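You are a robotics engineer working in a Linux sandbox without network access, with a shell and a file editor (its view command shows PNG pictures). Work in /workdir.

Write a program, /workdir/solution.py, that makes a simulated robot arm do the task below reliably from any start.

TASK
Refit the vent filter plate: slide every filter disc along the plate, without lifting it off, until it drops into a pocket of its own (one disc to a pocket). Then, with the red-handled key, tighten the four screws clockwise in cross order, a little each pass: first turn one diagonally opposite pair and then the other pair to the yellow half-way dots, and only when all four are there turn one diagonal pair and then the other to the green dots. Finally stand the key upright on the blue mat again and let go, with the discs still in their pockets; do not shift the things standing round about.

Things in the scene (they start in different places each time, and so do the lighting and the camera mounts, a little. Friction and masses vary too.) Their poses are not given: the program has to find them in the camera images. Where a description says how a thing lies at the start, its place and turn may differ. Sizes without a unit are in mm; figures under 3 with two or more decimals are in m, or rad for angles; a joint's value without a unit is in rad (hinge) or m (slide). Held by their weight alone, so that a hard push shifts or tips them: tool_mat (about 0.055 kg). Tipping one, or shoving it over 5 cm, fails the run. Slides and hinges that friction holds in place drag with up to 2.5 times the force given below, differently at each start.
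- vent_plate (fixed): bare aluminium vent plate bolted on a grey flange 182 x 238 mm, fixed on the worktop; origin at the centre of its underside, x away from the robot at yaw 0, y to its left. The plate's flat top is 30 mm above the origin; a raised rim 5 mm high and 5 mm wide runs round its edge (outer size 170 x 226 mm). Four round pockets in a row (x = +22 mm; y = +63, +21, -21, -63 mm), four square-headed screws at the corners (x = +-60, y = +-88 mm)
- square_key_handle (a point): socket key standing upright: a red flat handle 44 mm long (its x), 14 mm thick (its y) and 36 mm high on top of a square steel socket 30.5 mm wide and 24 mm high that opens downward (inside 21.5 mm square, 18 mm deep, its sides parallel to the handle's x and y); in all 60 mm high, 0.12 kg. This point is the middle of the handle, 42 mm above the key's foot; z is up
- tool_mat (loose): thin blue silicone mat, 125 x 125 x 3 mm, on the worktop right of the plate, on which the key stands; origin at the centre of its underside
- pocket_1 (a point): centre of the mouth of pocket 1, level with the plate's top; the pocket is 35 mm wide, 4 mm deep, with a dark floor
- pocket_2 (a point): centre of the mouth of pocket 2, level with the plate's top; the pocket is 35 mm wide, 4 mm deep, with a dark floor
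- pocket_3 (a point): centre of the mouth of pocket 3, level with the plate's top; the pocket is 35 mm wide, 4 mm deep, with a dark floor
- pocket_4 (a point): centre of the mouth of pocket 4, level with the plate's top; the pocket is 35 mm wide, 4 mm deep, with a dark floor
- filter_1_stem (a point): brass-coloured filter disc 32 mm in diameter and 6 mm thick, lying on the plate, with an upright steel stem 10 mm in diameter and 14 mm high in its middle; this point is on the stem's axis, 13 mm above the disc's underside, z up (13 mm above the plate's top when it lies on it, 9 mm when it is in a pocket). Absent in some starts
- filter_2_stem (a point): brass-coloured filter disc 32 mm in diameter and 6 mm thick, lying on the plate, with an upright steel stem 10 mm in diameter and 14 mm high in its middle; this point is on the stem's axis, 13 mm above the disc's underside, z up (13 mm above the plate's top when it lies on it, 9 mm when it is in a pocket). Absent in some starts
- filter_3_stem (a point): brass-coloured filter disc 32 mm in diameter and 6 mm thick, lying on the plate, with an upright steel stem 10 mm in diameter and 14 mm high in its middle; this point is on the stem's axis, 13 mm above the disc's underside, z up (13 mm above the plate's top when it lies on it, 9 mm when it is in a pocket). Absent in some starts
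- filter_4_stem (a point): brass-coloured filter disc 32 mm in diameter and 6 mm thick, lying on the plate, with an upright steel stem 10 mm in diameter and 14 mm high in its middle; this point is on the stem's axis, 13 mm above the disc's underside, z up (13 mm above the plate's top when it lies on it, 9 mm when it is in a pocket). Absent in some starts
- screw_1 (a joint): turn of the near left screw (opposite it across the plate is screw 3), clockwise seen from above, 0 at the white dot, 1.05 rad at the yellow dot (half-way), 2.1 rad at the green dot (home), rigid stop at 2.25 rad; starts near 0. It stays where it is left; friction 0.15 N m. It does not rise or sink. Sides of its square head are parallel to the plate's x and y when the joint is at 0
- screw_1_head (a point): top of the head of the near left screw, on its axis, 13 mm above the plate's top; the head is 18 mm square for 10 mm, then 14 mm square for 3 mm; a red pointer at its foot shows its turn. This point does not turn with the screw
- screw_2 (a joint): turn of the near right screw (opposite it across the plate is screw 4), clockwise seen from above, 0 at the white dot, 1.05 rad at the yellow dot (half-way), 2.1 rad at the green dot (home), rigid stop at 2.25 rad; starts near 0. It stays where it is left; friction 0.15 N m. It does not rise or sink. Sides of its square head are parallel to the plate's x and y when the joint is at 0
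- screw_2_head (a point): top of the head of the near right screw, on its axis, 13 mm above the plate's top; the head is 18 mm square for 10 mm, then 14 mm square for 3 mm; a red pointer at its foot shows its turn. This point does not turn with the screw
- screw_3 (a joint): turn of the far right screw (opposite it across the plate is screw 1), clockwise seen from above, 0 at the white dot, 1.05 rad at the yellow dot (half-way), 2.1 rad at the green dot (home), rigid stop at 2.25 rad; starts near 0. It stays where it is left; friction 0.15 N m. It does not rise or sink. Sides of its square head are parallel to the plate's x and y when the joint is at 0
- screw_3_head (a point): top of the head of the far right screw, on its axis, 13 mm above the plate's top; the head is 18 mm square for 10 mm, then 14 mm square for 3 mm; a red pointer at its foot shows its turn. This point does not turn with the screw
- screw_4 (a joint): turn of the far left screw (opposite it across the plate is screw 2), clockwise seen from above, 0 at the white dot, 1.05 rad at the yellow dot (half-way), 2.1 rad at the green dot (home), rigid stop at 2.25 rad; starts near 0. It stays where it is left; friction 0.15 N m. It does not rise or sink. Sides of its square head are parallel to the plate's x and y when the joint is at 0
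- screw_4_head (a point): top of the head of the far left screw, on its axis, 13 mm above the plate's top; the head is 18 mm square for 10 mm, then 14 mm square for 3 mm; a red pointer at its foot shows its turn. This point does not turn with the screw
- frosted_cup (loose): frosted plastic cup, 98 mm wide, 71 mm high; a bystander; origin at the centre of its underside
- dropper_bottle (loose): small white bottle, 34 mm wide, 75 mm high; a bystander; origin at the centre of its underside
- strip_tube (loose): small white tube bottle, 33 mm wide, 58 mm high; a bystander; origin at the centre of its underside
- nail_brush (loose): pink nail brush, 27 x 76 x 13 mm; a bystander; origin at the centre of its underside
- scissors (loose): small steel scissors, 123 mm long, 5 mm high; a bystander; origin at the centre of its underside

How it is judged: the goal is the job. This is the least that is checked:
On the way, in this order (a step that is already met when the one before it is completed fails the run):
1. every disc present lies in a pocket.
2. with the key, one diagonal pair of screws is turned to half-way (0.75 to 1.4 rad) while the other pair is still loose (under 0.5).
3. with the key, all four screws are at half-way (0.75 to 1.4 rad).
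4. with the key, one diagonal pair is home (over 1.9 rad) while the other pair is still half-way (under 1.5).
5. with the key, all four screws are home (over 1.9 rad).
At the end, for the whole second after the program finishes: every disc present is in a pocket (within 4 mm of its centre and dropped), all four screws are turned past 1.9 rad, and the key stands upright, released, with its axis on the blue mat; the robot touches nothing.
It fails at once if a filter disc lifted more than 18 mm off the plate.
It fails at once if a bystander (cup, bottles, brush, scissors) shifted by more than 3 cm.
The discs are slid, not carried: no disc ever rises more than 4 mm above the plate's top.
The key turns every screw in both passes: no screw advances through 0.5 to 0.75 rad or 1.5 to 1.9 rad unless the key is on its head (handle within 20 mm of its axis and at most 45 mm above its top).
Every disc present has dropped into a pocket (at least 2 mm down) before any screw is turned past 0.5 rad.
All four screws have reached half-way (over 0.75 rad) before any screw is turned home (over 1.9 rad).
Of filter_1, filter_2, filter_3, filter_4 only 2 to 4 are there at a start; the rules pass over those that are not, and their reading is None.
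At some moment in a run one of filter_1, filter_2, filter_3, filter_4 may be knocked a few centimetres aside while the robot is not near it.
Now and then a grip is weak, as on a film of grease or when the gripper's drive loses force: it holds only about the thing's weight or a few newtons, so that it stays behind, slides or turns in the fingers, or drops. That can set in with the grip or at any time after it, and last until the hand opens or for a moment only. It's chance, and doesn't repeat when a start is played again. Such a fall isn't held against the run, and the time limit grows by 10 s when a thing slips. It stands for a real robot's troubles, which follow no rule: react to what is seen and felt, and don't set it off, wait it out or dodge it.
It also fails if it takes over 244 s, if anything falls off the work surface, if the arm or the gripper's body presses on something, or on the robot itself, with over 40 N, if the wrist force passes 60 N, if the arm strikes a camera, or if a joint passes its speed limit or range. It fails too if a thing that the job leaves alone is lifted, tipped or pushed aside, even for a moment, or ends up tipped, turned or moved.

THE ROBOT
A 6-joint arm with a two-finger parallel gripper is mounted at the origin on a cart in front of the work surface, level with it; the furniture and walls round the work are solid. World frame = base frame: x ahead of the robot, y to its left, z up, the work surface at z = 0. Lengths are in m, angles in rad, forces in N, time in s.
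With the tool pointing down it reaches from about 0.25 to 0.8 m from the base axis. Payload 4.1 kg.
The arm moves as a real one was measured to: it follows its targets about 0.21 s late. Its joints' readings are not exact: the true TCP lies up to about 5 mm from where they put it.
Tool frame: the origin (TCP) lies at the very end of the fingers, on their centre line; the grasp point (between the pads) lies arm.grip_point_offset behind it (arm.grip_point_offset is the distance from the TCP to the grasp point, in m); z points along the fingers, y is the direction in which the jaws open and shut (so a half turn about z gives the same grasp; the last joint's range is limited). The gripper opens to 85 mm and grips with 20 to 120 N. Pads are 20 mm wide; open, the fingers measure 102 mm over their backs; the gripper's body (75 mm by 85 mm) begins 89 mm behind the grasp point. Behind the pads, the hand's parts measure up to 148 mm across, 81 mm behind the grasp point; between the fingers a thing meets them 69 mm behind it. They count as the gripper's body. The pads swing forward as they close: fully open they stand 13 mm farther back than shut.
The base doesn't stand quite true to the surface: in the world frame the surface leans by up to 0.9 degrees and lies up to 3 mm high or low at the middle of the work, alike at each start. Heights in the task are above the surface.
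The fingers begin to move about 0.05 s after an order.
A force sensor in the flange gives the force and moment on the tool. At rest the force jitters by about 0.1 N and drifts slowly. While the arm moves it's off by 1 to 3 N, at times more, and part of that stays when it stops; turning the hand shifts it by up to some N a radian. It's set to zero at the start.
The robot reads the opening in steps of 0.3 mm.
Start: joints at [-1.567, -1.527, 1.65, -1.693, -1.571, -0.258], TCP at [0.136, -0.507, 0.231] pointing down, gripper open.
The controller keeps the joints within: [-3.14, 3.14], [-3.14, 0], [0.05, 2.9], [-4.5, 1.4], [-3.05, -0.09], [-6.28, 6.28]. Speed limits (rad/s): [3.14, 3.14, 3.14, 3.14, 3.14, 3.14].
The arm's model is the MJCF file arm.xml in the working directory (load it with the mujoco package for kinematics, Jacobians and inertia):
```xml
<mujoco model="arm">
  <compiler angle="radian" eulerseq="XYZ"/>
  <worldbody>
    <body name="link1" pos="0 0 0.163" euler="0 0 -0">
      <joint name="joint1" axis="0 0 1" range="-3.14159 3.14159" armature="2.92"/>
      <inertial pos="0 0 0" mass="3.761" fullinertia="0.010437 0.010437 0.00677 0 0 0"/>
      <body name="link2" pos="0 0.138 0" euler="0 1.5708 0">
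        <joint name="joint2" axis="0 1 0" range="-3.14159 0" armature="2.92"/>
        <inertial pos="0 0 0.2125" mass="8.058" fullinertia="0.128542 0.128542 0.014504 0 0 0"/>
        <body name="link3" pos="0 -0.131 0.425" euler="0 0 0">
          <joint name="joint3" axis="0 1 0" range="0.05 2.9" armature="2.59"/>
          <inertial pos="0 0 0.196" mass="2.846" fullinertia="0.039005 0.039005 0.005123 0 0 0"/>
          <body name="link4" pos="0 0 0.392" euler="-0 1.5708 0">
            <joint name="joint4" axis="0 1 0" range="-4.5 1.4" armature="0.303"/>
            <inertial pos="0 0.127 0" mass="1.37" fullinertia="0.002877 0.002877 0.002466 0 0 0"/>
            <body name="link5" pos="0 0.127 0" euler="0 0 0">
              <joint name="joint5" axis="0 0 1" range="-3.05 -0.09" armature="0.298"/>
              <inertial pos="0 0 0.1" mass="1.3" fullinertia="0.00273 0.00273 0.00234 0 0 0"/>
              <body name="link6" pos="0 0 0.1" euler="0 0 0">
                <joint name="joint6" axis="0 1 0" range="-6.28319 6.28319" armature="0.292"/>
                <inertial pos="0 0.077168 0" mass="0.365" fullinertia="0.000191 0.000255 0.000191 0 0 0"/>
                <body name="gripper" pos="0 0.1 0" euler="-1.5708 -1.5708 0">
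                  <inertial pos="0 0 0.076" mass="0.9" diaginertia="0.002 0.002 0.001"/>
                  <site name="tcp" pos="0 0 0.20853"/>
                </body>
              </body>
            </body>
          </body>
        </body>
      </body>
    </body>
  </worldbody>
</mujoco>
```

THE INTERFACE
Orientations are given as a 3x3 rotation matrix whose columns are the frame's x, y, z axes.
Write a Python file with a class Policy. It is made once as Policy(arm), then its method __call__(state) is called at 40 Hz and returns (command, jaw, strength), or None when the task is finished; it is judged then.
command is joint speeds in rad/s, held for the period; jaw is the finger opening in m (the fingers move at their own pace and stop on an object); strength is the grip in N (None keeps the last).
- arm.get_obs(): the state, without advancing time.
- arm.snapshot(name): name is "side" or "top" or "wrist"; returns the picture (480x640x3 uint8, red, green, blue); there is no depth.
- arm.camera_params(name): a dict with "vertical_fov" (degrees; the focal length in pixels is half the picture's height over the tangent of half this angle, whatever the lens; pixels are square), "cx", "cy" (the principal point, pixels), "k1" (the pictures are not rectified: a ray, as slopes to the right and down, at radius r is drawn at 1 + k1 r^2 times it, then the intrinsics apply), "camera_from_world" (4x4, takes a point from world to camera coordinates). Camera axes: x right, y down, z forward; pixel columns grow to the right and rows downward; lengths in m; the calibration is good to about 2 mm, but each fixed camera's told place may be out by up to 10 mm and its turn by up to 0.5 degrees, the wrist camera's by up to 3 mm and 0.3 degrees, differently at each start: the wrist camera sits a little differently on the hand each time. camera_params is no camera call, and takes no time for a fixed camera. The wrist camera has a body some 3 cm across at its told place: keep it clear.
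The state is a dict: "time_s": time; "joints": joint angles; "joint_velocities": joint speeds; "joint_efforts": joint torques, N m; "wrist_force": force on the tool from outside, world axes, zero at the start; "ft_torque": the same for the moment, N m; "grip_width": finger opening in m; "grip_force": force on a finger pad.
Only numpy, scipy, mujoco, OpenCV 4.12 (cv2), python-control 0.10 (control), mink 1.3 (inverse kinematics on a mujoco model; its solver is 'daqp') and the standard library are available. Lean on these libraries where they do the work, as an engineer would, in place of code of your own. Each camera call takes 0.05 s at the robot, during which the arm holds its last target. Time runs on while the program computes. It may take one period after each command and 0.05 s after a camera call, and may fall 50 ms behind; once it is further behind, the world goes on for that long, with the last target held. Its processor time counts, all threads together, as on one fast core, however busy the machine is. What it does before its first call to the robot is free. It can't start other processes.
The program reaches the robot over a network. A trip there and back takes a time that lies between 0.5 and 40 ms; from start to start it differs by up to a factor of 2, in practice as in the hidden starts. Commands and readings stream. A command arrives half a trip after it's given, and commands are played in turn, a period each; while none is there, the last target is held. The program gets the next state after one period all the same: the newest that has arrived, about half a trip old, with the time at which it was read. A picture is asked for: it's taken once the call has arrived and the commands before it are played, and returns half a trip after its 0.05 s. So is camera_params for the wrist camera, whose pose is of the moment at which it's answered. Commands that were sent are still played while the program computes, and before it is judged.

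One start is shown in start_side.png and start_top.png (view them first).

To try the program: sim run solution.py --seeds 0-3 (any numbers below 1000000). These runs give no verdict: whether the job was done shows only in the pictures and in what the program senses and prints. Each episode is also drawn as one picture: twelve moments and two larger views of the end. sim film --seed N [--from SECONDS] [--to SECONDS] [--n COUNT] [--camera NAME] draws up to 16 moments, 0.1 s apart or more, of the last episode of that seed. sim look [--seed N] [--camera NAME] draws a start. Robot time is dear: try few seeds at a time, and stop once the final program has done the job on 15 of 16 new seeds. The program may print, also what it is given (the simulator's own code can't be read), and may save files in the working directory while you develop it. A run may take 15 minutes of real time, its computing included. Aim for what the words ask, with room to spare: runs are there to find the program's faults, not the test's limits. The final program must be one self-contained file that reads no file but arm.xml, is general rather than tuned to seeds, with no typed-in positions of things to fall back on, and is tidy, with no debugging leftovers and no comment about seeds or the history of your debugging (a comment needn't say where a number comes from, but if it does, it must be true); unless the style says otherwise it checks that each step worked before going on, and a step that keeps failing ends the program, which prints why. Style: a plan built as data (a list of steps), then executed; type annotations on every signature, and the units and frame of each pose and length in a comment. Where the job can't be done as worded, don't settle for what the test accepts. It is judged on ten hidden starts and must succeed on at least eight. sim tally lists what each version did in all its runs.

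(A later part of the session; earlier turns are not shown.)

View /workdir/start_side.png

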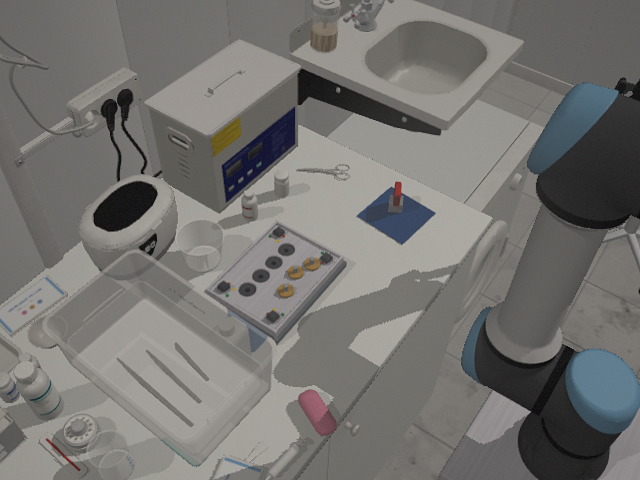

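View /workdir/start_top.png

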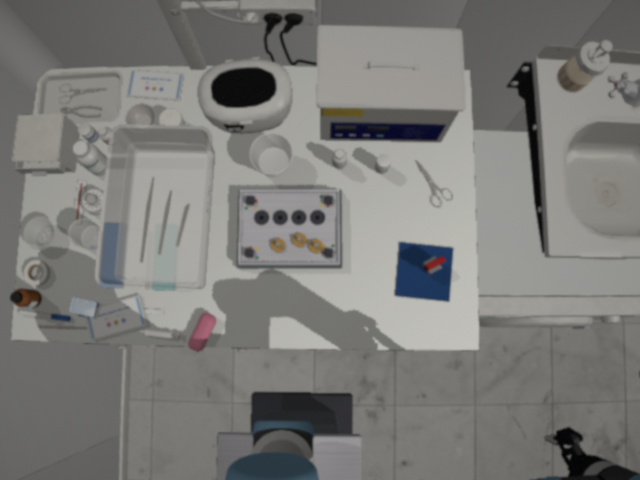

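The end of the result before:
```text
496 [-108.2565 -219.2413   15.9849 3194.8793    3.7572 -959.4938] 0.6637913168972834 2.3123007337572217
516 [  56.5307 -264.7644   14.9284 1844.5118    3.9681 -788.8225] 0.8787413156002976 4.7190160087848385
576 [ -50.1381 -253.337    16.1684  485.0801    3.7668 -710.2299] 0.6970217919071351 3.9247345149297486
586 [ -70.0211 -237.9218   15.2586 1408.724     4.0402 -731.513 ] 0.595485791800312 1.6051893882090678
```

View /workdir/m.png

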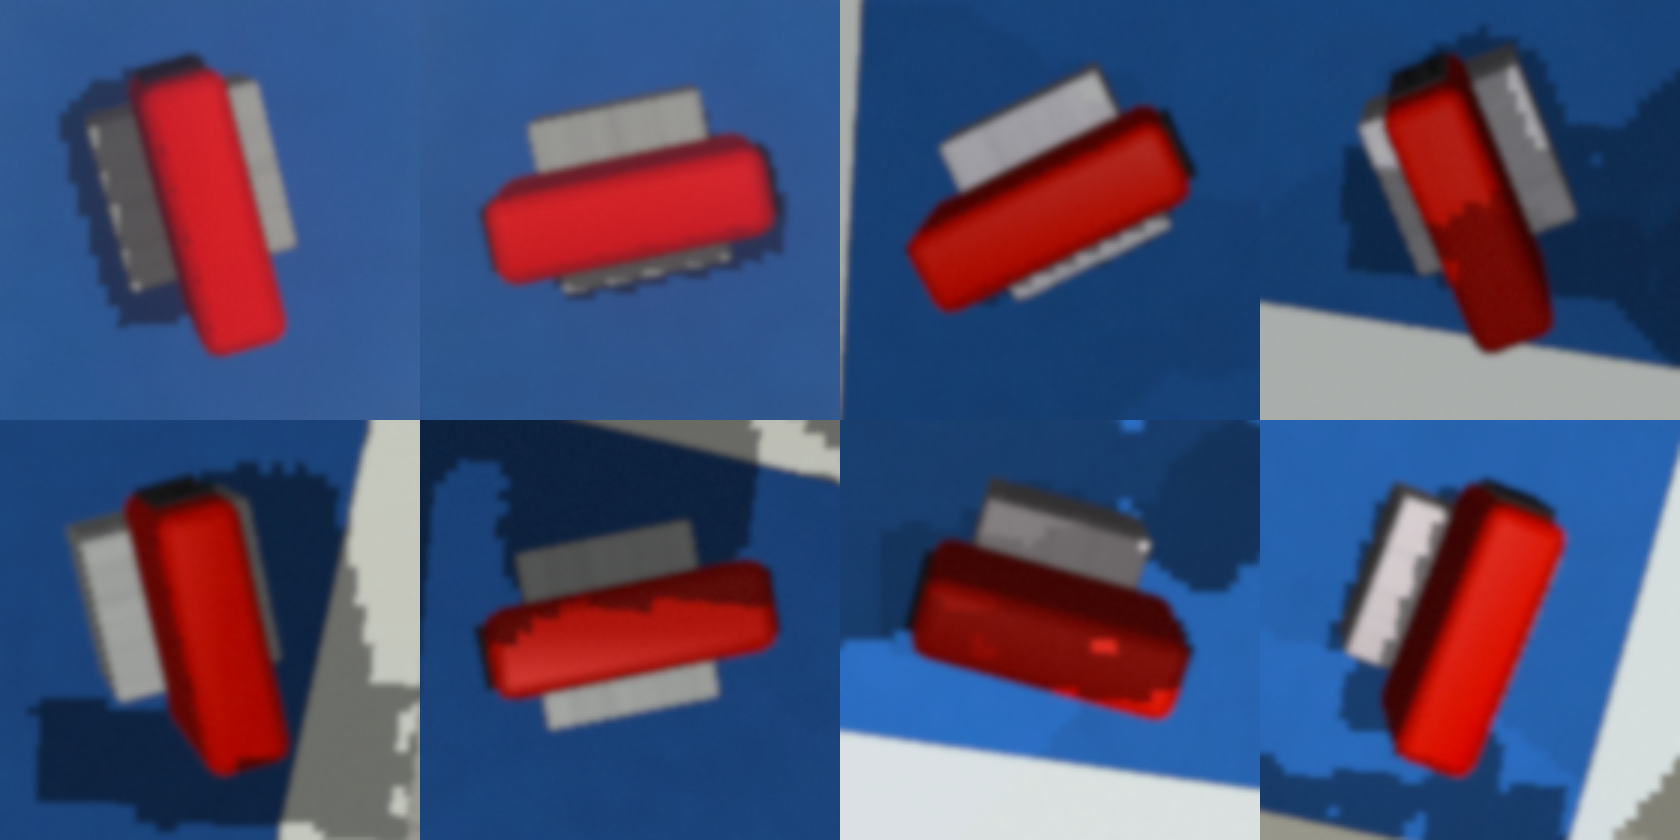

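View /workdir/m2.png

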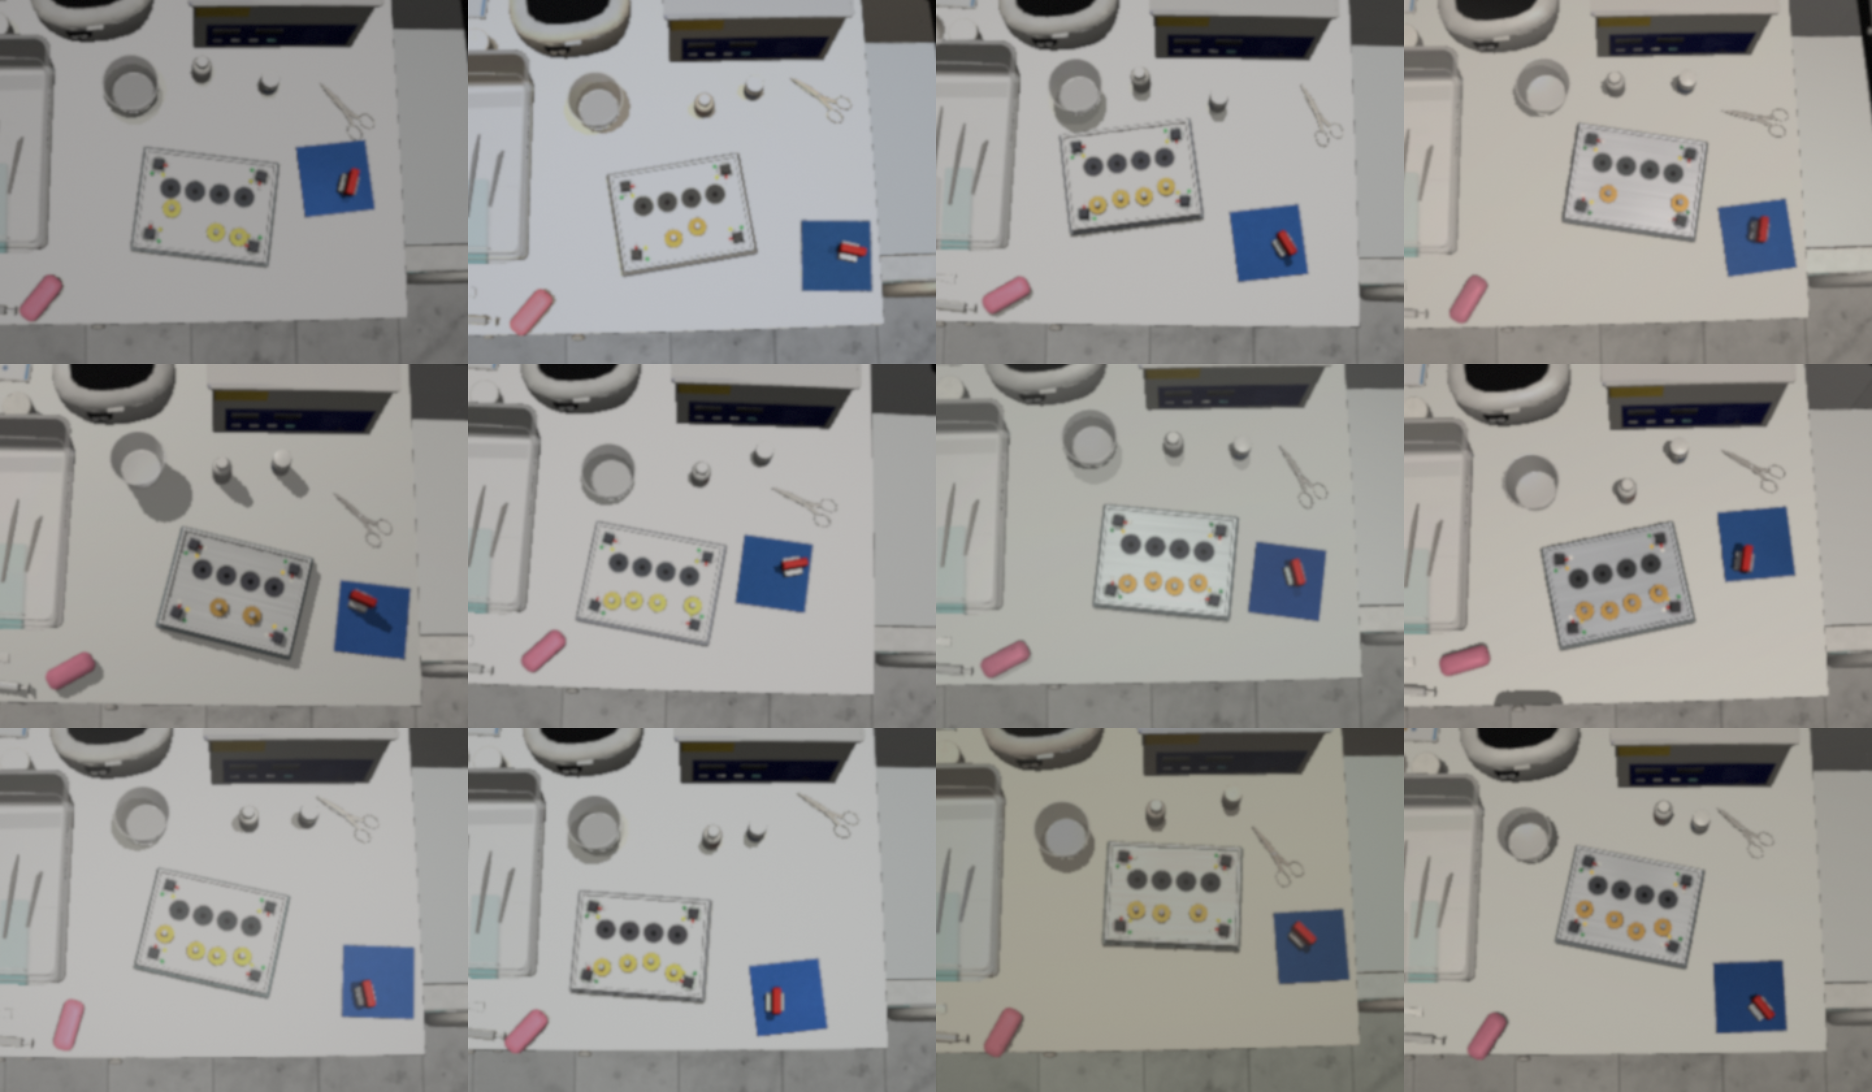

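```bash
cd /workdir; cat > solution.py <<'E'
"""Refit the vent filter plate: pocket the discs, cross-tighten the screws, put the key back.

Units are m, rad, N and s throughout. Frames:
  world  the robot's base frame, as the joint readings give it;
  plate  origin at the middle of the plate's top, axes as the plate's, z up;
  tool   origin at the TCP, z along the fingers, y across the jaws, the camera on the +x side.
A hand pose is (x, y, z, yaw, pitch, roll) of the TCP in the plate frame: yaw is the heading of
tool x, and with pitch = roll = 0 the fingers point straight down at the plate.
"""
import functools
import itertools
from typing import Any, Callable, Generator, NamedTuple, Optional, Sequence

import cv2
import mujoco
import numpy as np
from scipy.optimize import least_squares
from scipy.spatial.transform import Rotation

Array = np.ndarray
Motion = Generator[Array, None, Any]  # yields joint speeds, rad/s, one set a period

PERIOD = 0.025  # s
MAX_JOINT_SPEED = 2.7  # rad/s

# The plate: m and rad, plate frame.
WORKTOP_Z = -0.030
MAT_Z = WORKTOP_Z + 0.003
RIM_INSIDE = np.array([0.080, 0.108])  # half sizes
POCKETS = np.array([[0.022, y] for y in (0.063, 0.021, -0.021, -0.063)])
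POCKET_RADIUS = 0.0175
SCREWS = np.array([[-0.060, 0.088], [-0.060, -0.088], [0.060, -0.088], [0.060, 0.088]])
SCREW_RADIUS = 0.0127  # over the head's corners
WHITE_DOT_HEADINGS = np.arange(4) * np.pi / 2  # seen from each screw
DOT_DISTANCE = 0.0195  # from the screw's axis
HALF_WAY, HOME = 1.05, 2.1  # clockwise from the white dot
TURN_TOLERANCE = 0.10

# The discs: m.
DISC_RADIUS, STEM_RADIUS = 0.016, 0.005
DISC_Z, POCKETED_Z = 0.003, -0.001  # a disc's middle on the plate and in a pocket, plate frame
CAGE_OPENING = 0.018  # jaws loosely round a stem

# The key: m and rad.
HANDLE_HALF = np.array([0.022, 0.007, 0.018])  # half sizes, key frame
HANDLE_ROUNDING = 0.004
HANDLE_HEIGHT = 0.042  # the handle's middle above the foot
GRIP_HEIGHT = 0.032  # the TCP above the foot when the key is held
SOCKET_PLAY = np.arcsin(21.5 / (18 * np.sqrt(2))) - np.pi / 4  # free turn each way on a head
KEY_OPENING = 0.045
KEY_GRIP = 80.0  # N
CARRY_Z, SEATED_Z = 0.023, 0.003  # the key's foot in transit and on a screw, plate frame


class StepFailed(Exception):
    """The step did not work, and may be tried again."""


# ---------------------------------------------------------------- geometry

def rigid(shift: Sequence[float], rotation: Rotation) -> Array:
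    """4x4 transform from a shift (m) and a rotation."""
    matrix = np.eye(4)
    matrix[:3, :3], matrix[:3, 3] = rotation.as_matrix(), shift
    return matrix


def nudge(vector: Array) -> Array:
    """4x4 transform from (shift in m, rotation vector in rad)."""
    return rigid(vector[:3], Rotation.from_rotvec(vector[3:6]))


def transform(matrix: Array, points: Array) -> Array:
    """Points (..., 3; m) carried by a 4x4 transform."""
    return points @ matrix[:3, :3].T + matrix[:3, 3]


def heading(angle: Any) -> Array:
    """Unit xy vectors at the given angles (rad)."""
    return np.stack([np.cos(angle), np.sin(angle)], -1)


def nearest_turn(angle: float, near: float, period: float) -> float:
    """The angle plus the whole number of periods that brings it closest to `near` (rad)."""
    return angle + period * np.round((near - angle) / period)


def distances(points: Array, others: Array) -> Array:
    """Distance from every point (..., d) to each of the others (n, d), in their unit."""
    return np.linalg.norm(points[..., None, :] - others, axis=-1)


def grid(centre: Sequence[float], half: Sequence[float], pitch: float) -> Array:
    """Lattice of xy points (rows along y, columns along x; m, in the centre's frame)."""
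    axes = [c + pitch * np.arange(-round(h / pitch), round(h / pitch) + 1) for c, h in zip(centre, half)]
    return np.stack(np.meshgrid(*axes), -1)


def hand_pose(xy: Sequence[float], z: float, yaw: float, pitch: float = 0.0) -> Array:
    """A hand pose (m and rad, plate frame)."""
    return np.array([xy[0], xy[1], z, yaw, pitch, 0.0])


def pose_matrix(pose: Array) -> Array:
    """Plate-from-tool transform of a hand pose."""
    return rigid(pose[:3], Rotation.from_euler("ZYX", pose[3:] + [0, 0, np.pi]))


# ---------------------------------------------------------------- vision

class View(NamedTuple):
    """A picture and the camera that took it. Points are in m, in the frame `camera` starts from."""
    image: Array
    focal: float  # px
    centre: Array  # px
    k1: float
    camera: Array  # camera-from-plate (camera-from-world until the plate is found)

    def project(self, points: Array) -> Array:
        """Pixels at which the points are drawn."""
        local = transform(self.camera, points)
        slope = local[..., :2] / local[..., 2:]
        stretch = 1 + self.k1 * np.minimum((slope ** 2).sum(-1, keepdims=True), 1.0)
        return slope * stretch * self.focal + self.centre

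    def position(self) -> Array:
        """Where the camera is."""
        return np.linalg.inv(self.camera)[:3, 3]

    def on_level(self, pixel: Array, z: float) -> Array:
        """The xy at which a pixel's ray meets the height z."""
        slope = cv2.undistortPoints(((pixel - self.centre) / self.focal).reshape(1, 1, 2),
                                    np.eye(3), np.array([self.k1, 0, 0, 0]))
        ray, eye = self.camera[:3, :3].T @ np.append(slope, 1.0), self.position()
        return (eye + ray * (z - eye[2]) / ray[2])[:2]

    def rectify(self, lattice: Array, z: float) -> Array:
        """The picture resampled on an xy lattice at the height z."""
        pixels = self.project(np.dstack([lattice, np.full(lattice.shape[:2], z)]))
        return cv2.remap(self.image, pixels.astype(np.float32), None, cv2.INTER_LINEAR)


def colour_mask(image: Array, colour: str) -> Array:
    """Pixels of a colour, judged by channel ratios so that shadows do not matter."""
    red, green, blue = cv2.split(image.astype(np.float32))
    level = np.maximum(np.maximum(red, green), blue) + 10
    if colour == "yellow":
        mask = (np.minimum(red, green) - blue > 0.22 * level) & (red - blue > 0.36 * level)
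    elif colour == "green":
        mask = green - np.maximum(red, blue) > 0.2 * level
    elif colour == "blue":
        mask = (blue - red > 0.3 * level) & (blue > green)
    else:
        mask = (red - np.maximum(green, blue) > 0.35 * level) & (green - blue < 0.17 * level)
    return mask.astype(np.uint8)


def find_plate(view: View) -> Array:
    """Rough world-from-plate transform, from the pattern of dark pockets and screw heads."""
    pitch = 0.002  # m
    lattice = grid((0.525, 0.0), (0.36, 0.56), pitch)  # the arm's reach; m, world frame
    brightness = view.rectify(lattice, -WORKTOP_Z).max(2).astype(np.float32)
    patch = grid((0, 0), (0.13, 0.13), pitch)
    margin = len(patch) // 2  # px
    pattern = np.zeros(patch.shape[:2], np.float32)
    for centres, radius in ((POCKETS, POCKET_RADIUS), (SCREWS, 0.011)):
        outside = distances(patch, centres).min(-1) - radius  # m
        dark, light = outside < 0, (outside >= 0) & (outside < 0.008)
        pattern[dark], pattern[light] = -1, dark.sum() / light.sum()
    matches = []
    for degrees in range(-60, 61, 3):
        turn = cv2.getRotationMatrix2D((margin, margin), -degrees, 1)
        scores = cv2.matchTemplate(brightness, cv2.warpAffine(pattern, turn, pattern.shape), cv2.TM_CCOEFF_NORMED)
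        _, score, _, (column, row) = cv2.minMaxLoc(scores)
        matches.append((score, row + margin, column + margin, degrees))
    score, row, column, degrees = max(matches)
    if score < 0.25:
        raise StepFailed("the plate is not in the top picture")
    return rigid([*lattice[row, column], -WORKTOP_Z], Rotation.from_euler("z", degrees, degrees=True))


def find_mat(view: View) -> Array:
    """Centre of the blue square to the right of the plate (xy, m, plate frame)."""
    pitch = 0.002  # m
    lattice = grid((0.0, -0.32), (0.28, 0.20), pitch)
    mask = colour_mask(view.rectify(lattice, MAT_Z), "blue")
    squares = []
    for outline in cv2.findContours(mask, cv2.RETR_EXTERNAL, cv2.CHAIN_APPROX_SIMPLE)[0]:
        middle, sides, _ = cv2.minAreaRect(outline)
        squares.append((np.abs(pitch * np.array(sides) - 0.125).max(), middle))
    if not squares or min(squares)[0] > 0.025:
        raise StepFailed("the mat is not in the top picture")
    return lattice[0, 0] + pitch * np.array(min(squares)[1])


def match_dots(view: View, gate: float) -> tuple[Array, Array]:
    """The yellow and green dots (m, plate frame) seen within `gate` px of their place, and their pixels."""
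    points, pixels = [], []
    for colour, turn in (("yellow", HALF_WAY), ("green", HOME)):
        _, _, stats, middles = cv2.connectedComponentsWithStats(colour_mask(view.image, colour))
        area = stats[:, cv2.CC_STAT_AREA]
        blobs = middles[(area > 35) & (area < 330) & (area > 0.62 * stats[:, 2:4].max(1) ** 2)]
        dots = np.c_[SCREWS + DOT_DISTANCE * heading(WHITE_DOT_HEADINGS - turn), np.zeros(4)]
        for dot, misses in zip(dots, distances(view.project(dots), blobs)):
            if misses.min(initial=np.inf) < gate:
                points.append(dot)
                pixels.append(blobs[misses.argmin()])
    return np.reshape(points, (-1, 3)), np.reshape(pixels, (-1, 2))


def calibrate(views: Sequence[View]) -> tuple[Array, Array]:
    """Corrections (4x4) to the plate frame and to the wrist camera's mount that fit the dots in all views."""
    mount_weights = 0.3 / np.repeat([0.002, 0.003], 3)  # px of noise per m and rad of likely mount error

    def corrected(x: Array) -> list[View]:
        return [view._replace(camera=nudge(x[6:]) @ view.camera @ nudge(x[:6])) for view in views]

    def misfit(x: Array) -> Array:
        misses = [(view.project(points) - pixels).ravel() for view, (points, pixels) in zip(corrected(x), matches)]
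        return np.concatenate(misses + [x[6:] * mount_weights])

    estimate = np.zeros(12)
    for gate in (70.0, 4.0):  # px
        matches = [match_dots(view, gate) for view in corrected(estimate)]
        counts = [len(points) for points, _ in matches]
        if min(counts) < 2 or np.mean(counts) < 3:
            raise StepFailed("too few of the plate's dots are in view")
        estimate = least_squares(misfit, estimate, loss="soft_l1", f_scale=0.5, x_scale=0.01).x
    return nudge(estimate[:6]), nudge(estimate[6:])


def find_discs(view: View, z: float) -> Array:
    """Centres of the discs (n x 2, m, plate frame), taking their middles to be at the height z."""
    pitch = 0.0005  # m
    lattice = grid((0, 0), RIM_INSIDE + 0.008, pitch)
    mask = colour_mask(view.rectify(lattice, z), "yellow")
    edge = lattice[cv2.morphologyEx(mask, cv2.MORPH_GRADIENT, cv2.getStructuringElement(cv2.MORPH_CROSS, (3, 3))) > 0]
    radii = np.linalg.norm(grid((0, 0), (DISC_RADIUS, DISC_RADIUS), pitch), axis=-1)
    ring = ((radii > 0.008) & (radii < DISC_RADIUS)).astype(np.float32)
    cover = cv2.filter2D(mask.astype(np.float32), -1, ring / ring.sum(), borderType=cv2.BORDER_CONSTANT)
    discs = []
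    while cover.max() > 0.55:
        column, row = cv2.minMaxLoc(cover)[3]
        cv2.circle(cover, (column, row), round(1.7 * DISC_RADIUS / pitch), 0, -1)
        outline = edge[np.abs(np.linalg.norm(edge - lattice[row, column], axis=1) - DISC_RADIUS) < 0.0025]
        circle = least_squares(lambda c: (np.linalg.norm(outline - c[:2], axis=1) - c[2]) / pitch,
                               [*lattice[row, column], DISC_RADIUS], loss="cauchy", x_scale=pitch).x
        discs.append(circle[:2])
    return np.reshape(discs, (-1, 2))


def read_screw(view: View, screw: int) -> float:
    """A screw's turn (rad, clockwise from its white dot), from its red pointer."""
    offsets = grid((0, 0), (0.018, 0.018), 0.00025)  # m, plate axes
    radii = np.linalg.norm(offsets, axis=-1)
    mask = colour_mask(view.rectify(SCREWS[screw] + offsets, 0.002), "red") * ((radii > 0.011) & (radii < 0.017))
    count, labels, stats, _ = cv2.connectedComponentsWithStats(mask)
    if count < 2 or stats[1:, cv2.CC_STAT_AREA].max() < 60:
        raise StepFailed(f"the pointer of screw {screw + 1} is not in view")
    x, y = offsets[labels == 1 + stats[1:, cv2.CC_STAT_AREA].argmax()].mean(0)
    return nearest_turn(WHITE_DOT_HEADINGS[screw] - np.arctan2(y, x), HALF_WAY, 2 * np.pi)


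def handle_pixels(view: View, near: Array) -> Array:
    """Pixels (n x 2) of the handle-sized red patch closest to a point (m, plate frame)."""
    _, labels, stats, middles = cv2.connectedComponentsWithStats(colour_mask(view.image, "red"))
    areas = stats[:, cv2.CC_STAT_AREA] * (transform(view.camera, near)[2] / view.focal) ** 2  # m^2
    patches = np.flatnonzero((areas > 2e-4) & (areas < 3e-3))
    if not len(patches):
        raise StepFailed("the key is not in view")
    return np.argwhere(labels == patches[distances(view.project(near), middles[patches]).argmin()])[:, ::-1]


def fit_key(views: Sequence[View], near: Array) -> tuple[Array, float]:
    """The upright handle (x, y, z, yaw; m and rad, plate frame) that fits its outlines, and the misfit (px)."""
    normals = heading(np.arange(32) * np.pi / 16).T
    core = np.array(list(itertools.product((-1, 1), repeat=3))) * (HANDLE_HALF - HANDLE_ROUNDING)
    patches = [handle_pixels(view, near) for view in views]
    extents = [(patch @ normals).max(0) for patch in patches]  # px

    def misfit(x: Array) -> Array:
        corners = Rotation.from_euler("z", x[3]).apply(core) + x[:3]
        misses = [[(x[2] - near[2]) / 0.005]]
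        for view, extent in zip(views, extents):
            rounding = HANDLE_ROUNDING * view.focal / transform(view.camera, corners)[:, 2:]  # px
            misses.append((view.project(corners) @ normals + rounding).max(0) - extent - 0.7)
        return np.concatenate(misses)

    xy = views[-1].on_level(patches[-1].mean(0), near[2])
    fits = [least_squares(misfit, [*xy, near[2], yaw], loss="soft_l1", x_scale=[0.01, 0.01, 0.01, 0.3])
            for yaw in (0.0, 1.0, 2.0)]
    best = min(fits, key=lambda fit: fit.cost)
    return best.x, float(np.abs(best.fun).mean())


# ---------------------------------------------------------------- disc routes

def legs_clear(starts: Array, ends: Array, obstacles: Array) -> Array:
    """Whether straight slides (m, plate frame) avoid circles (x, y, radius); leaving a circle is allowed."""
    starts, ends = np.broadcast_arrays(np.atleast_2d(starts), np.atleast_2d(ends))
    along, offset = (ends - starts)[:, None], obstacles[:, :2] - starts[:, None]
    share = np.clip((offset * along).sum(-1) / ((along ** 2).sum(-1) + 1e-12), 0, 1)
    closest = np.linalg.norm(offset - share[..., None] * along, axis=-1)
    return (closest > np.minimum(obstacles[:, 2], np.linalg.norm(offset, axis=-1) - 0.0002)).all(1)


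def route(disc: Array, pocket: int, other_discs: Array) -> tuple[float, Array]:
    """Cost (m) of sliding a disc to a pocket, straight or round one corner, and the first leg's end (plate frame)."""
    goal = POCKETS[pocket]
    obstacles = np.array([[*xy, 2 * DISC_RADIUS + 0.002] for xy in other_discs]
                         + [[*xy, DISC_RADIUS + SCREW_RADIUS + 0.002] for xy in SCREWS]
                         + [[*xy, POCKET_RADIUS + 0.002] for xy in np.delete(POCKETS, pocket, 0)])
    if legs_clear(disc, goal, obstacles)[0]:
        return float(np.linalg.norm(goal - disc)), goal
    corners = grid((0, 0), RIM_INSIDE - DISC_RADIUS - 0.004, 0.006).reshape(-1, 2)
    corners = corners[legs_clear(disc, corners, obstacles) & legs_clear(corners, goal, obstacles)
                      & (distances(disc, corners) > 0.008)]
    if not len(corners):
        return np.inf, goal
    lengths = distances(disc, corners) + distances(goal, corners)
    return float(lengths.min()) + 0.2, corners[lengths.argmin()]


def next_slide(loose: Array, filled: frozenset[int]) -> tuple[Array, Array]:
    """Start and end (xy, m, plate frame) of the first slide of the cheapest way to pocket all loose discs."""
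    @functools.cache
    def cheapest(left: frozenset[int], taken: frozenset[int]) -> tuple[float, Optional[tuple[Array, Array]]]:
        best = (10.0 * len(left), None)  # the price of discs that have no route
        for disc, pocket in itertools.product(left, set(range(4)) - taken):
            cost, end = route(loose[disc], pocket, np.r_[loose[list(left - {disc})], POCKETS[list(taken)]])
            cost += cheapest(left - {disc}, taken | {pocket})[0]
            if cost < best[0]:
                best = (cost, (loose[disc], end))
        return best

    slide = cheapest(frozenset(range(len(loose))), filled)[1]
    if slide is None:
        raise StepFailed("no loose disc has a clear way to a free pocket")
    return slide


# ---------------------------------------------------------------- the arm

class Hand:
    """Cartesian moves, force guards and pictures, all in the plate frame."""

    def __init__(self, arm: Any) -> None:
        self.arm = arm
        self.model = mujoco.MjModel.from_xml_path("arm.xml")
        self.data = mujoco.MjData(self.model)
        self.state = arm.get_obs()
        self.joints = np.array(self.state["joints"])  # commanded, rad
        self.frame = np.eye(4)  # world-from-plate
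        self.mount = np.eye(4)  # true-from-told wrist camera
        self.target = self.pose_at(self.joints, 0.0)  # commanded hand pose
        self.jaw = 0.085  # m

    def forward(self, joints: Array) -> Array:
        """World-from-tool transform at the given joint angles."""
        self.data.qpos[:] = joints
        mujoco.mj_kinematics(self.model, self.data)
        mujoco.mj_comPos(self.model, self.data)
        return rigid(self.data.site_xpos[0], Rotation.from_matrix(self.data.site_xmat[0].reshape(3, 3)))

    def pose_at(self, joints: Array, yaw_near: float) -> Array:
        """Hand pose at the given joint angles."""
        tool = np.linalg.solve(self.frame, self.forward(joints))
        yaw, pitch, roll = Rotation.from_matrix(tool[:3, :3] * [1, -1, -1]).as_euler("ZYX")
        return np.r_[tool[:3, 3], nearest_turn(yaw, yaw_near, 2 * np.pi), pitch, roll]

    def pose(self) -> Array:
        """Measured hand pose."""
        return self.pose_at(self.state["joints"], self.target[3])

    def force(self) -> Array:
        """Force on the tool (N, plate axes)."""
        return self.frame[:3, :3].T @ self.state["wrist_force"]

    def set_frame(self, frame: Array) -> None:
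        """Adopt a new world-from-plate transform without moving."""
        self.frame = frame
        self.target = self.pose_at(self.joints, self.target[3])

    def view(self, name: str) -> View:
        """Take a picture."""
        image, told = self.arm.snapshot(name), self.arm.camera_params(name)
        camera = (self.mount if name == "wrist" else np.eye(4)) @ told["camera_from_world"] @ self.frame
        focal = len(image) / 2 / np.tan(np.radians(told["vertical_fov"]) / 2)
        return View(image, focal, np.array([told["cx"], told["cy"]]), told["k1"], camera)

    def command(self, pose: Array) -> Array:
        """Joint speeds that bring the commanded pose to a nearby hand pose in one period."""
        goal, joints, jacobian = self.frame @ pose_matrix(pose), self.joints.copy(), np.zeros((6, 6))
        for _ in range(2):
            tool = self.forward(joints)
            mujoco.mj_jacSite(self.model, self.data, jacobian[:3], jacobian[3:], 0)
            twist = Rotation.from_matrix(goal[:3, :3] @ tool[:3, :3].T).as_rotvec()
            joints += np.linalg.solve(jacobian, np.r_[goal[:3, 3] - tool[:3, 3], twist])
        speeds = (joints - self.joints) / PERIOD
        speeds /= max(1.0, np.abs(speeds).max() / MAX_JOINT_SPEED)
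        self.joints += speeds * PERIOD
        self.target = np.array(pose)
        return speeds

    def hold(self, seconds: float) -> Motion:
        """Stay put; returns the mean force (N, plate axes)."""
        forces = []
        for _ in range(round(seconds / PERIOD)):
            yield self.command(self.target)
            forces.append(self.force())
        return np.mean(forces, 0)

    def settle(self, tolerance: float = 0.001) -> Motion:
        """Wait until the lagging joints are within `tolerance` (rad) of their targets."""
        for _ in range(round(1.0 / PERIOD)):
            if np.abs(self.state["joints"] - self.joints).max() < tolerance:
                return
            yield self.command(self.target)

    def move(self, goal: Array, speed: float = 0.2, limit: float = 18.0) -> Motion:
        """Go straight to a hand pose at a mean speed (m/s); back off and fail if the force changes by `limit` (N)."""
        start, rest = self.target, self.force()
        length, turn = np.linalg.norm((goal - start)[:3]), np.linalg.norm((goal - start)[3:])
        seconds = max(length / speed, np.sqrt(length / 0.25), turn / 1.5, np.sqrt(turn / 2.0), PERIOD)
        for tick in range(1, round((seconds + 0.2) / PERIOD) + 1):
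            share = (1 - np.cos(np.pi * min(tick * PERIOD / seconds, 1.0))) / 2
            yield self.command(start + share * (goal - start))
            if np.linalg.norm(self.force() - rest) > limit:
                self.target = self.pose() + (start - goal) * min(0.003 / max(length, 1e-6), 0.1)
                yield from self.hold(0.4)
                raise StepFailed("the hand met something on its way")

    def rise(self, z: float) -> Motion:
        """Go straight up to at least the height z (m, plate frame)."""
        if self.target[2] < z - 1e-4:
            yield from self.move(np.r_[self.target[:2], z, self.target[3:]], limit=40.0)

    def lower(self, z: float, speed: float, limit: float) -> Motion:
        """Creep down to the height z (m, plate frame); returns the height at which `limit` (N) is felt, or None."""
        yield from self.settle()
        rest = yield from self.hold(0.1)
        for _ in range(round(((self.target[2] - z) / speed + 0.35) / PERIOD)):
            yield self.command(np.r_[self.target[:2], max(z, self.target[2] - speed * PERIOD), self.target[3:]])
            if (self.force() - rest)[2] > limit:
                self.target[2] = self.pose()[2]
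                return float(self.target[2])
        return None

    def set_jaw(self, opening: float) -> Motion:
        """Order an opening (m) and wait until the fingers stop."""
        self.jaw = opening
        yield from self.hold(0.15)
        for _ in range(20):
            width = self.state["grip_width"]
            yield from self.hold(0.1)
            if abs(self.state["grip_width"] - width) < 0.0005:
                return

    def look(self, pose: Array) -> Motion:
        """Go to a hand pose and come to rest; returns the wrist camera's view."""
        yield from self.move(pose)
        yield from self.settle(0.0004)
        return self.view("wrist")


# ---------------------------------------------------------------- the job

class Job:
    """The skills that the plan is made of. Each checks its result and raises StepFailed."""

    def __init__(self, hand: Hand) -> None:
        self.hand = hand
        self.mat = np.zeros(2)  # centre, m, plate frame
        self.key = np.zeros(3)  # where the handle was last known to be; m, plate frame
        self.held: Optional[Array] = None  # the handle's mask in the wrist picture, as gripped
        self.discs = np.zeros((0, 2))  # m, plate frame
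        self.disc_count = 0
        self.turns: dict[int, float] = {}  # rad, of the screws not touched since they were read

    def find_work(self) -> Motion:
        """Find the plate and the mat roughly with the top camera."""
        hand = self.hand
        hand.set_frame(np.eye(4))
        hand.set_frame(find_plate(hand.view("top")))
        self.mat = find_mat(hand.view("top"))
        self.key = np.r_[self.mat, MAT_Z + HANDLE_HEIGHT]
        yield from hand.hold(PERIOD)

    def survey(self) -> Motion:
        """Fit the plate's pose and the wrist camera's mount to views from three sides."""
        hand, views = self.hand, []
        for yaw, back, z in ((-1.5, 0.02, 0.17), (-0.3, 0.045, 0.12), (1.5, 0.02, 0.17), (0.0, 0.035, 0.07)):
            views.append((yield from hand.look(hand_pose(-back * heading(yaw), z, yaw))))
        plate, mount = calibrate(views)
        hand.set_frame(hand.frame @ plate)
        hand.mount = mount @ hand.mount

    def touch_plate(self) -> Motion:
        """Feel for the plate's height, which the pictures cannot tell from the camera's height on the hand."""
        hand = self.hand
        yield from self.look_at_discs()
        spots = grid((0, 0), (0.056, 0.056), 0.004).reshape(-1, 2)  # m, plate frame
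        room = np.minimum(distances(spots, self.discs).min(1) - 0.012, distances(spots, POCKETS).min(1))
        spot = spots[np.argmax(np.minimum(room, distances(spots, SCREWS).min(1) - 0.008))]
        hand.jaw = 0.0
        yield from hand.move(hand_pose(spot, 0.03, 0.0))
        yield from hand.set_jaw(0.0)
        yield from hand.move(hand_pose(spot, 0.008, 0.0), 0.05, 8.0)
        height = yield from hand.lower(-0.006, 0.006, 3.0)
        yield from hand.rise(0.03)
        if height is None or abs(height) > 0.0045:
            raise StepFailed("the plate was not felt where it was seen")
        camera, lift = hand.view("wrist").camera, nudge(np.array([0, 0, height, 0, 0, 0]))
        hand.mount = camera @ np.linalg.inv(camera @ lift) @ hand.mount
        hand.set_frame(hand.frame @ lift)

    def look_at_discs(self, side: float = 0.0) -> Motion:
        """Find the discs from above the plate, `side` (m) to its left; returns the view."""
        hand = self.hand
        yield from hand.rise(0.028)
        hand.jaw = 0.085
        view = yield from hand.look(hand_pose((-0.045, side), 0.115, 0.0))
        self.discs = find_discs(view, DISC_Z)
        if not max(2, self.disc_count) <= len(self.discs) <= 4:
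            raise StepFailed(f"{len(self.discs)} discs are in view, which cannot be right")
        self.disc_count = len(self.discs)
        return view

    def pocket_discs(self) -> Motion:
        """Slide discs, planning afresh after each, until all are seen to have dropped."""
        for _ in range(10):
            view = yield from self.look_at_discs()
            centres = find_discs(view, POCKETED_Z)
            filled = distances(POCKETS, centres).min(1) < 0.0022
            if filled.sum() == self.disc_count:
                filled &= yield from self.check_dropped()
            loose = self.discs[distances(self.discs, POCKETS[filled]).min(1, initial=np.inf) > DISC_RADIUS]
            if not len(loose):
                return
            yield from self.slide(*next_slide(loose, frozenset(np.flatnonzero(filled).tolist())))
        raise StepFailed("a disc will not drop into a pocket")

    def check_dropped(self) -> Motion:
        """Returns for each pocket whether a disc lies low in it, by the parallax of two views; reads the screws."""
        seen, eyes = [], []
        for side in (0.05, -0.05):  # m
            view = yield from self.look_at_discs(side)
            centres = find_discs(view, POCKETED_Z)
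            seen.append(centres[distances(POCKETS, centres).argmin(1)])
            eyes.append(view.position())
            self.turns.update({screw: read_screw(view, screw) for screw in range(4) if SCREWS[screw, 1] * side > 0})
        raised = (seen[1] - seen[0])[:, 1] * eyes[0][2] / (eyes[0] - eyes[1])[1]  # m above a dropped disc
        return (raised < 0.0015) & (np.linalg.norm(np.mean(seen, 0) - POCKETS, axis=1) < 0.0025)

    def slide(self, start: Array, end: Array) -> Motion:
        """Push a disc by its stem with the inside of one finger, so that it rests on the plate until it drops."""
        hand = self.hand
        direction = np.arctan2(*(end - start)[::-1])
        yaw = nearest_turn(direction + np.pi / 2, -0.3, np.pi)
        slack = CAGE_OPENING / 2 - STEM_RADIUS  # m, between the stem and each pad
        z = 0.011  # fingertips above the discs and the screws' flats; m, plate frame
        hand.jaw = CAGE_OPENING
        yield from hand.move(hand_pose(start, 0.030, yaw))
        yield from hand.settle(0.003)
        yield from hand.move(hand_pose(start, z, yaw), 0.025, 7.0)
        yield from hand.move(hand_pose(end + (slack + 0.0005) * heading(direction), z, yaw), 0.035, 10.0)
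        yield from hand.settle(0.0003)
        yield from hand.move(hand_pose(end, z, yaw))

    def locate_key(self) -> Motion:
        """Returns the handle's pose (x, y, z, yaw; m and rad, plate frame), measured from straight above."""
        hand = self.hand
        z = self.key[2] + 0.065
        yield from hand.rise(z)
        hand.jaw = 0.085
        yaw = hand.target[3]
        first = yield from hand.look(hand_pose(self.key[:2] - 0.04 * heading(yaw), z + 0.02, yaw))
        key, _ = fit_key([first], self.key)
        yaw = nearest_turn(key[3], np.clip(yaw, -1.5, 1.5), np.pi)
        second = yield from hand.look(hand_pose(key[:2] - 0.072 * heading(yaw), z, yaw))
        key, misfit = fit_key([second], np.r_[key[:2], self.key[2]])
        if misfit > 1.5:
            raise StepFailed("the key is not standing upright")
        return np.r_[key[:3], nearest_turn(key[3], yaw, np.pi)]

    def take_key(self) -> Motion:
        """Grip the key by its handle and lift it."""
        hand = self.hand
        key = yield from self.locate_key()
        hand.jaw = KEY_OPENING
        yield from hand.move(hand_pose(key[:2], self.key[2] + 0.035, key[3]))
        yield from hand.move(hand_pose(key[:2], self.key[2] - HANDLE_HEIGHT + GRIP_HEIGHT, key[3]), 0.05, 10.0)
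        yield from hand.settle()
        yield from hand.set_jaw(0.0)
        self.held = colour_mask(hand.view("wrist").image, "red")
        yield from hand.rise(CARRY_Z + GRIP_HEIGHT)

    def tighten(self, screw: int, goal: float) -> Motion:
        """Turn a screw to `goal` (rad, clockwise from its white dot) and check its pointer."""
        hand = self.hand
        outward = np.sign(SCREWS[screw, 1])
        last_yaw = nearest_turn(-goal, outward * np.pi / 2, np.pi / 2)
        yaw = last_yaw + goal - self.turns[screw]
        yield from hand.look(hand_pose(SCREWS[screw], CARRY_Z + GRIP_HEIGHT, yaw))
        yield from hand.move(hand_pose(SCREWS[screw], 0.016 + GRIP_HEIGHT, yaw))
        if (yield from hand.lower(SEATED_Z + GRIP_HEIGHT, 0.015, 6.0)) is not None:
            yield from hand.rise(CARRY_Z + GRIP_HEIGHT)
            raise StepFailed("the socket does not go on")
        yield from self.twist(last_yaw - SOCKET_PLAY)
        yield from hand.move(hand_pose(hand.target[:2], hand.target[2], last_yaw), limit=40.0)
        yield from hand.rise(CARRY_Z + GRIP_HEIGHT)
        view = yield from hand.look(hand_pose(SCREWS[screw] - [0, 0.055 * outward], hand.target[2], last_yaw))
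        self.turns[screw] = read_screw(view, screw)
        if abs(self.turns[screw] - goal) > TURN_TOLERANCE:
            raise StepFailed(f"screw {screw + 1} stands at {self.turns[screw]:.2f} rad")

    def twist(self, yaw: float) -> Motion:
        """Turn the seated key to a yaw (rad, plate frame), giving way sideways so that it centres on the screw."""
        hand = self.hand
        rest = yield from hand.hold(0.1)
        start = hand.target[3]
        seconds = 0.5 + abs(yaw - start) / 0.7
        for tick in range(1, round((seconds + 0.35) / PERIOD)):
            pose = hand.target.copy()
            pose[3] = start + (yaw - start) * (1 - np.cos(np.pi * min(tick * PERIOD / seconds, 1.0))) / 2
            push = (hand.force() - rest)[:2]
            size = np.linalg.norm(push)
            pose[:2] += push * max(0.0, 1 - 4.0 / (size + 1e-9)) * 0.0001 * PERIOD  # 0.1 mm/s per N over 4 N
            yield hand.command(pose)

    def return_key(self) -> Motion:
        """Stand the key on the middle of the mat and let go."""
        hand = self.hand
        yaw = hand.target[3]
        yield from hand.move(hand_pose(self.mat, CARRY_Z + GRIP_HEIGHT, yaw))
        yield from hand.move(hand_pose(self.mat, MAT_Z + GRIP_HEIGHT + 0.005, yaw), 0.06)
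        yield from hand.lower(MAT_Z + GRIP_HEIGHT - 0.005, 0.008, 2.5)
        yield from hand.set_jaw(KEY_OPENING)
        self.key = np.r_[self.mat, MAT_Z + HANDLE_HEIGHT]
        yield from self.locate_key()


class Step(NamedTuple):
    """One entry of the plan."""
    name: str
    skill: Callable[..., Motion]
    arguments: tuple = ()
    tries: int = 3


def make_plan() -> list[Step]:
    """The whole job, in order."""
    cross_order = (1, 3, 0, 2)  # indices into SCREWS: one diagonal, then the other
    return [
        Step("find the plate and the mat", Job.find_work),
        Step("survey the plate", Job.survey),
        Step("touch the plate", Job.touch_plate),
        Step("pocket the discs", Job.pocket_discs),
        Step("take the key", Job.take_key),
        *[Step(f"turn screw {screw + 1} to the {dot} dot", Job.tighten, (screw, goal))
          for dot, goal in (("yellow", HALF_WAY), ("green", HOME)) for screw in cross_order],
        Step("stand the key on the mat", Job.return_key),
    ]


class Policy:
    """Executes the plan, one period a call."""

    def __init__(self, arm: Any) -> None:
        cv2.setNumThreads(1)
        self.hand = Hand(arm)
        self.motion = self.execute(Job(self.hand), make_plan())

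    def execute(self, job: Job, plan: Sequence[Step]) -> Motion:
        """Run the steps in turn; one that keeps failing ends the program."""
        for step in plan:
            for attempt in range(1, step.tries + 1):
                try:
                    yield from step.skill(job, *step.arguments)
                    break
                except StepFailed as failure:
                    print(f"{self.hand.state['time_s']:.1f} s: '{step.name}', try {attempt}: {failure}")
            else:
                print(f"Stopped: '{step.name}' failed {step.tries} times.")
                return
        print("Done: discs pocketed, screws home, key on the mat.")

    def __call__(self, state: dict[str, Any]) -> Optional[tuple[Array, float, float]]:
        self.hand.state = state
        speeds = next(self.motion, None)
        return None if speeds is None else (speeds, self.hand.jaw, KEY_GRIP)
E
cat > dev/tail.py <<'E'

# ---- development logging
import pickle, sys, traceback
np.set_printoptions(precision=2,suppress=True,linewidth=170)
_V=[];_L=[];_T=[];_H=[]
def _p(*a): _T.append(' '.join(str(x) for x in ('%.1f'%_H[0].state['time_s'],)+a))
_view=Hand.view
def view(s,n):
    v=_view(s,n);_V.append(dict(t=s.state['time_s'],n=n,v=tuple(v),pose=s.target.copy(),f=sys._getframe(2).f_code.co_name));return v
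Hand.view=view
def _wrap(n,fmt):
    f=globals()[n]
    def g(*a,**k):
        r=f(*a,**k);_p(n,fmt(a,r));return r
    globals()[n]=g
def _dots(v):
    P,U=match_dots(v,8);return np.array([v.on_level(u,0)-p[:2] for p,u in zip(P,U)]).ravel()*1e3
_wrap('find_discs',lambda a,r:(a[1],(r*1e3).round(1).tolist()))
_wrap('read_screw',lambda a,r:(a[1]+1,round(float(r),3),_dots(a[0])))
_wrap('fit_key',lambda a,r:[np.round(x,4).tolist() for x in r])
_wrap('next_slide',lambda a,r:np.ravel(r)*1e3)
_lower=Hand.lower
def lower(s,*a,**k):
    r=yield from _lower(s,*a,**k);_p('lower',a,r);return r
Hand.lower=lower
_P=Policy
class Policy(_P):
    def __call__(s,st):
        _H[:]=[s.hand]
        try:r=_P.__call__(s,st)
        except Exception: traceback.print_exc(file=sys.stdout);r=None
        g=s.motion;n=[]
        while g is not None: n.append(g.__name__);g=g.gi_yieldfrom
        _L.append(dict(st,x=s.hand.target.copy(),p=s.hand.pose(),F=s.hand.force(),tag='/'.join(n[1:])))
        if r is None or 240<st['time_s']<240.03:
            name='r%05d'%(int(_V[0]['v'][4][0,3]*1e6)%100000)
            pickle.dump((_V,_L),open(f'data/{name}.pkl','wb'));open(f'data/{name}.txt','w').write('\n'.join(_T)+'\n');print(name)
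            print(' '.join(t.split('(')[1].split(', array')[0].replace(', ',':') for t in _T if 'read_screw' in t))
        return r
E
cat solution.py dev/tail.py > dev/run.py; sim run dev/run.py --seeds 5; cat data/r*.txt
```

```text
seed 5: ran (95.09 s, 0.69 s of it while the program computed)
  peaks (forces smoothed over 0.04 s; joint_speed as a share of its limit): {'wrist_N': 9.11, 'joint_speed': 0.82}
  printed:
    88.1 s: 'turn screw 3 to the yellow dot', try 1: screw 3 stands at 0.94 rad
    91.3 s: 'turn screw 3 to the yellow dot', try 2: the socket does not go on
    93.7 s: 'turn screw 3 to the yellow dot', try 3: the socket does not go on
    Stopped: 'turn screw 3 to the yellow dot' failed 3 times.
    r33803
    1:0.102 4:0.077 2:0.119 3:0.037 2:0.963 4:1.029 1:0.993 3:0.937
seed 5 drawn, picture: /workdir/pics/film_7_5.png
1 run
10.7 find_discs (0.003, [[42.7, -43.1], [-39.5, 64.4], [-37.1, -33.4], [-40.2, 20.4]])
14.4 lower (-0.006, 0.006, 3.0) -0.000301988486440231
16.4 find_discs (0.003, [[42.7, -43.1], [-39.6, 64.4], [-37.0, -33.4], [-40.3, 20.3]])
16.4 find_discs (-0.001, [[42.8, -43.8], [-41.2, 20.5], [-37.9, -34.0], [-40.5, 65.1]])
16.4 next_slide [ 42.71 -43.09  22.   -63.  ]
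22.3 find_discs (0.003, [[22.0, -62.4], [-39.6, 64.5], [-40.2, 20.4], [-37.0, -33.3]])
22.3 find_discs (-0.001, [[21.9, -63.5], [-41.2, 20.6], [-37.9, -33.9], [-40.5, 65.2]])
22.3 next_slide [-39.58  64.47  22.    63.  ]
29.8 find_discs (0.003, [[23.1, 62.5], [22.0, -62.6], [-37.0, -33.4], [-40.2, 20.3]])
29.8 find_discs (-0.001, [[22.9, 63.2], [21.9, -63.5], [-41.2, 20.5], [-37.9, -34.0]])
29.8 next_slide [-37.01 -33.41  22.   -21.  ]
36.9 find_discs (0.003, [[23.0, 62.6], [22.0, -62.4], [22.8, -20.5], [-40.2, 20.4]])
36.9 find_discs (-0.001, [[22.9, 63.2], [22.7, -20.9], [21.9, -63.5], [-41.2, 20.6]])
36.9 next_slide [-40.25  20.42  22.    21.  ]
44.2 find_discs (0.003, [[23.0, 62.5], [22.0, -62.6], [22.9, -20.6], [23.0, 20.8]])
44.2 find_discs (-0.001, [[22.9, 63.2], [22.9, 20.9], [22.7, -21.0], [21.9, -63.5]])
45.3 find_discs (0.003, [[22.9, 21.4], [23.0, 63.1], [22.7, -20.0], [21.9, -61.8]])
45.3 find_discs (-0.001, [[22.8, 20.9], [22.8, 63.1], [22.7, -21.1], [21.8, -63.4]])
45.3 read_screw (1, 0.102, array([-0.06,  0.13, -0.04,  0.17, -0.1 ,  0.09, -0.08,  0.06, -0.2 , -0.03,  0.01,  0.16, -0.11,  0.19, -0.05,  0.01]))
45.3 read_screw (4, 0.077, array([-0.06,  0.13, -0.04,  0.17, -0.1 ,  0.09, -0.08,  0.06, -0.2 , -0.03,  0.01,  0.16, -0.11,  0.19, -0.05,  0.01]))
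46.6 find_discs (0.003, [[23.1, 20.2], [22.1, -63.2], [22.9, -21.2], [23.2, 61.8]])
46.6 find_discs (-0.001, [[23.0, 20.9], [22.0, -63.5], [22.8, -20.9], [23.1, 63.1]])
46.6 read_screw (2, 0.119, array([ 0.  , -0.28,  0.36, -0.16,  0.19, -0.19,  0.18, -0.22,  0.01, -0.36,  0.08, -0.13,  0.13, -0.19,  0.14, -0.17]))
46.6 read_screw (3, 0.037, array([ 0.  , -0.28,  0.36, -0.16,  0.19, -0.19,  0.18, -0.22,  0.01, -0.36,  0.08, -0.13,  0.13, -0.19,  0.14, -0.17]))
48.2 fit_key [[-0.0714, -0.2379, 0.0159, 1.4222], 0.3437]
49.9 fit_key [[-0.0718, -0.2372, 0.0176, 1.4184], 0.3426]
56.8 lower (0.035, 0.015, 6.0) None
61.4 read_screw (2, 0.963, array([-0.33, -0.34, -0.27, -0.39, -0.17,  0.03, -0.28, -0.32, -0.24, -0.36, -0.16,  0.2 ]))
66.7 lower (0.035, 0.015, 6.0) None
71.3 read_screw (4, 1.029, array([-0.49,  0.62, -0.55,  0.5 , -0.43,  0.69, -0.44,  0.64, -0.63,  0.42, -0.54,  0.65]))
74.7 lower (0.035, 0.015, 6.0) None
79.4 read_screw (1, 0.993, array([-0.65,  0.35, -0.47,  0.28, -0.64,  0.21, -0.42,  0.31]))
83.4 lower (0.035, 0.015, 6.0) None
88.1 read_screw (3, 0.937, array([ 0.01, -0.01, -0.05, -0.05,  0.01,  0.1 , -0.19,  0.06]))
90.9 lower (0.035, 0.015, 6.0) 0.03723939699036396
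93.2 lower (0.035, 0.015, 6.0) 0.03723939699036396
```

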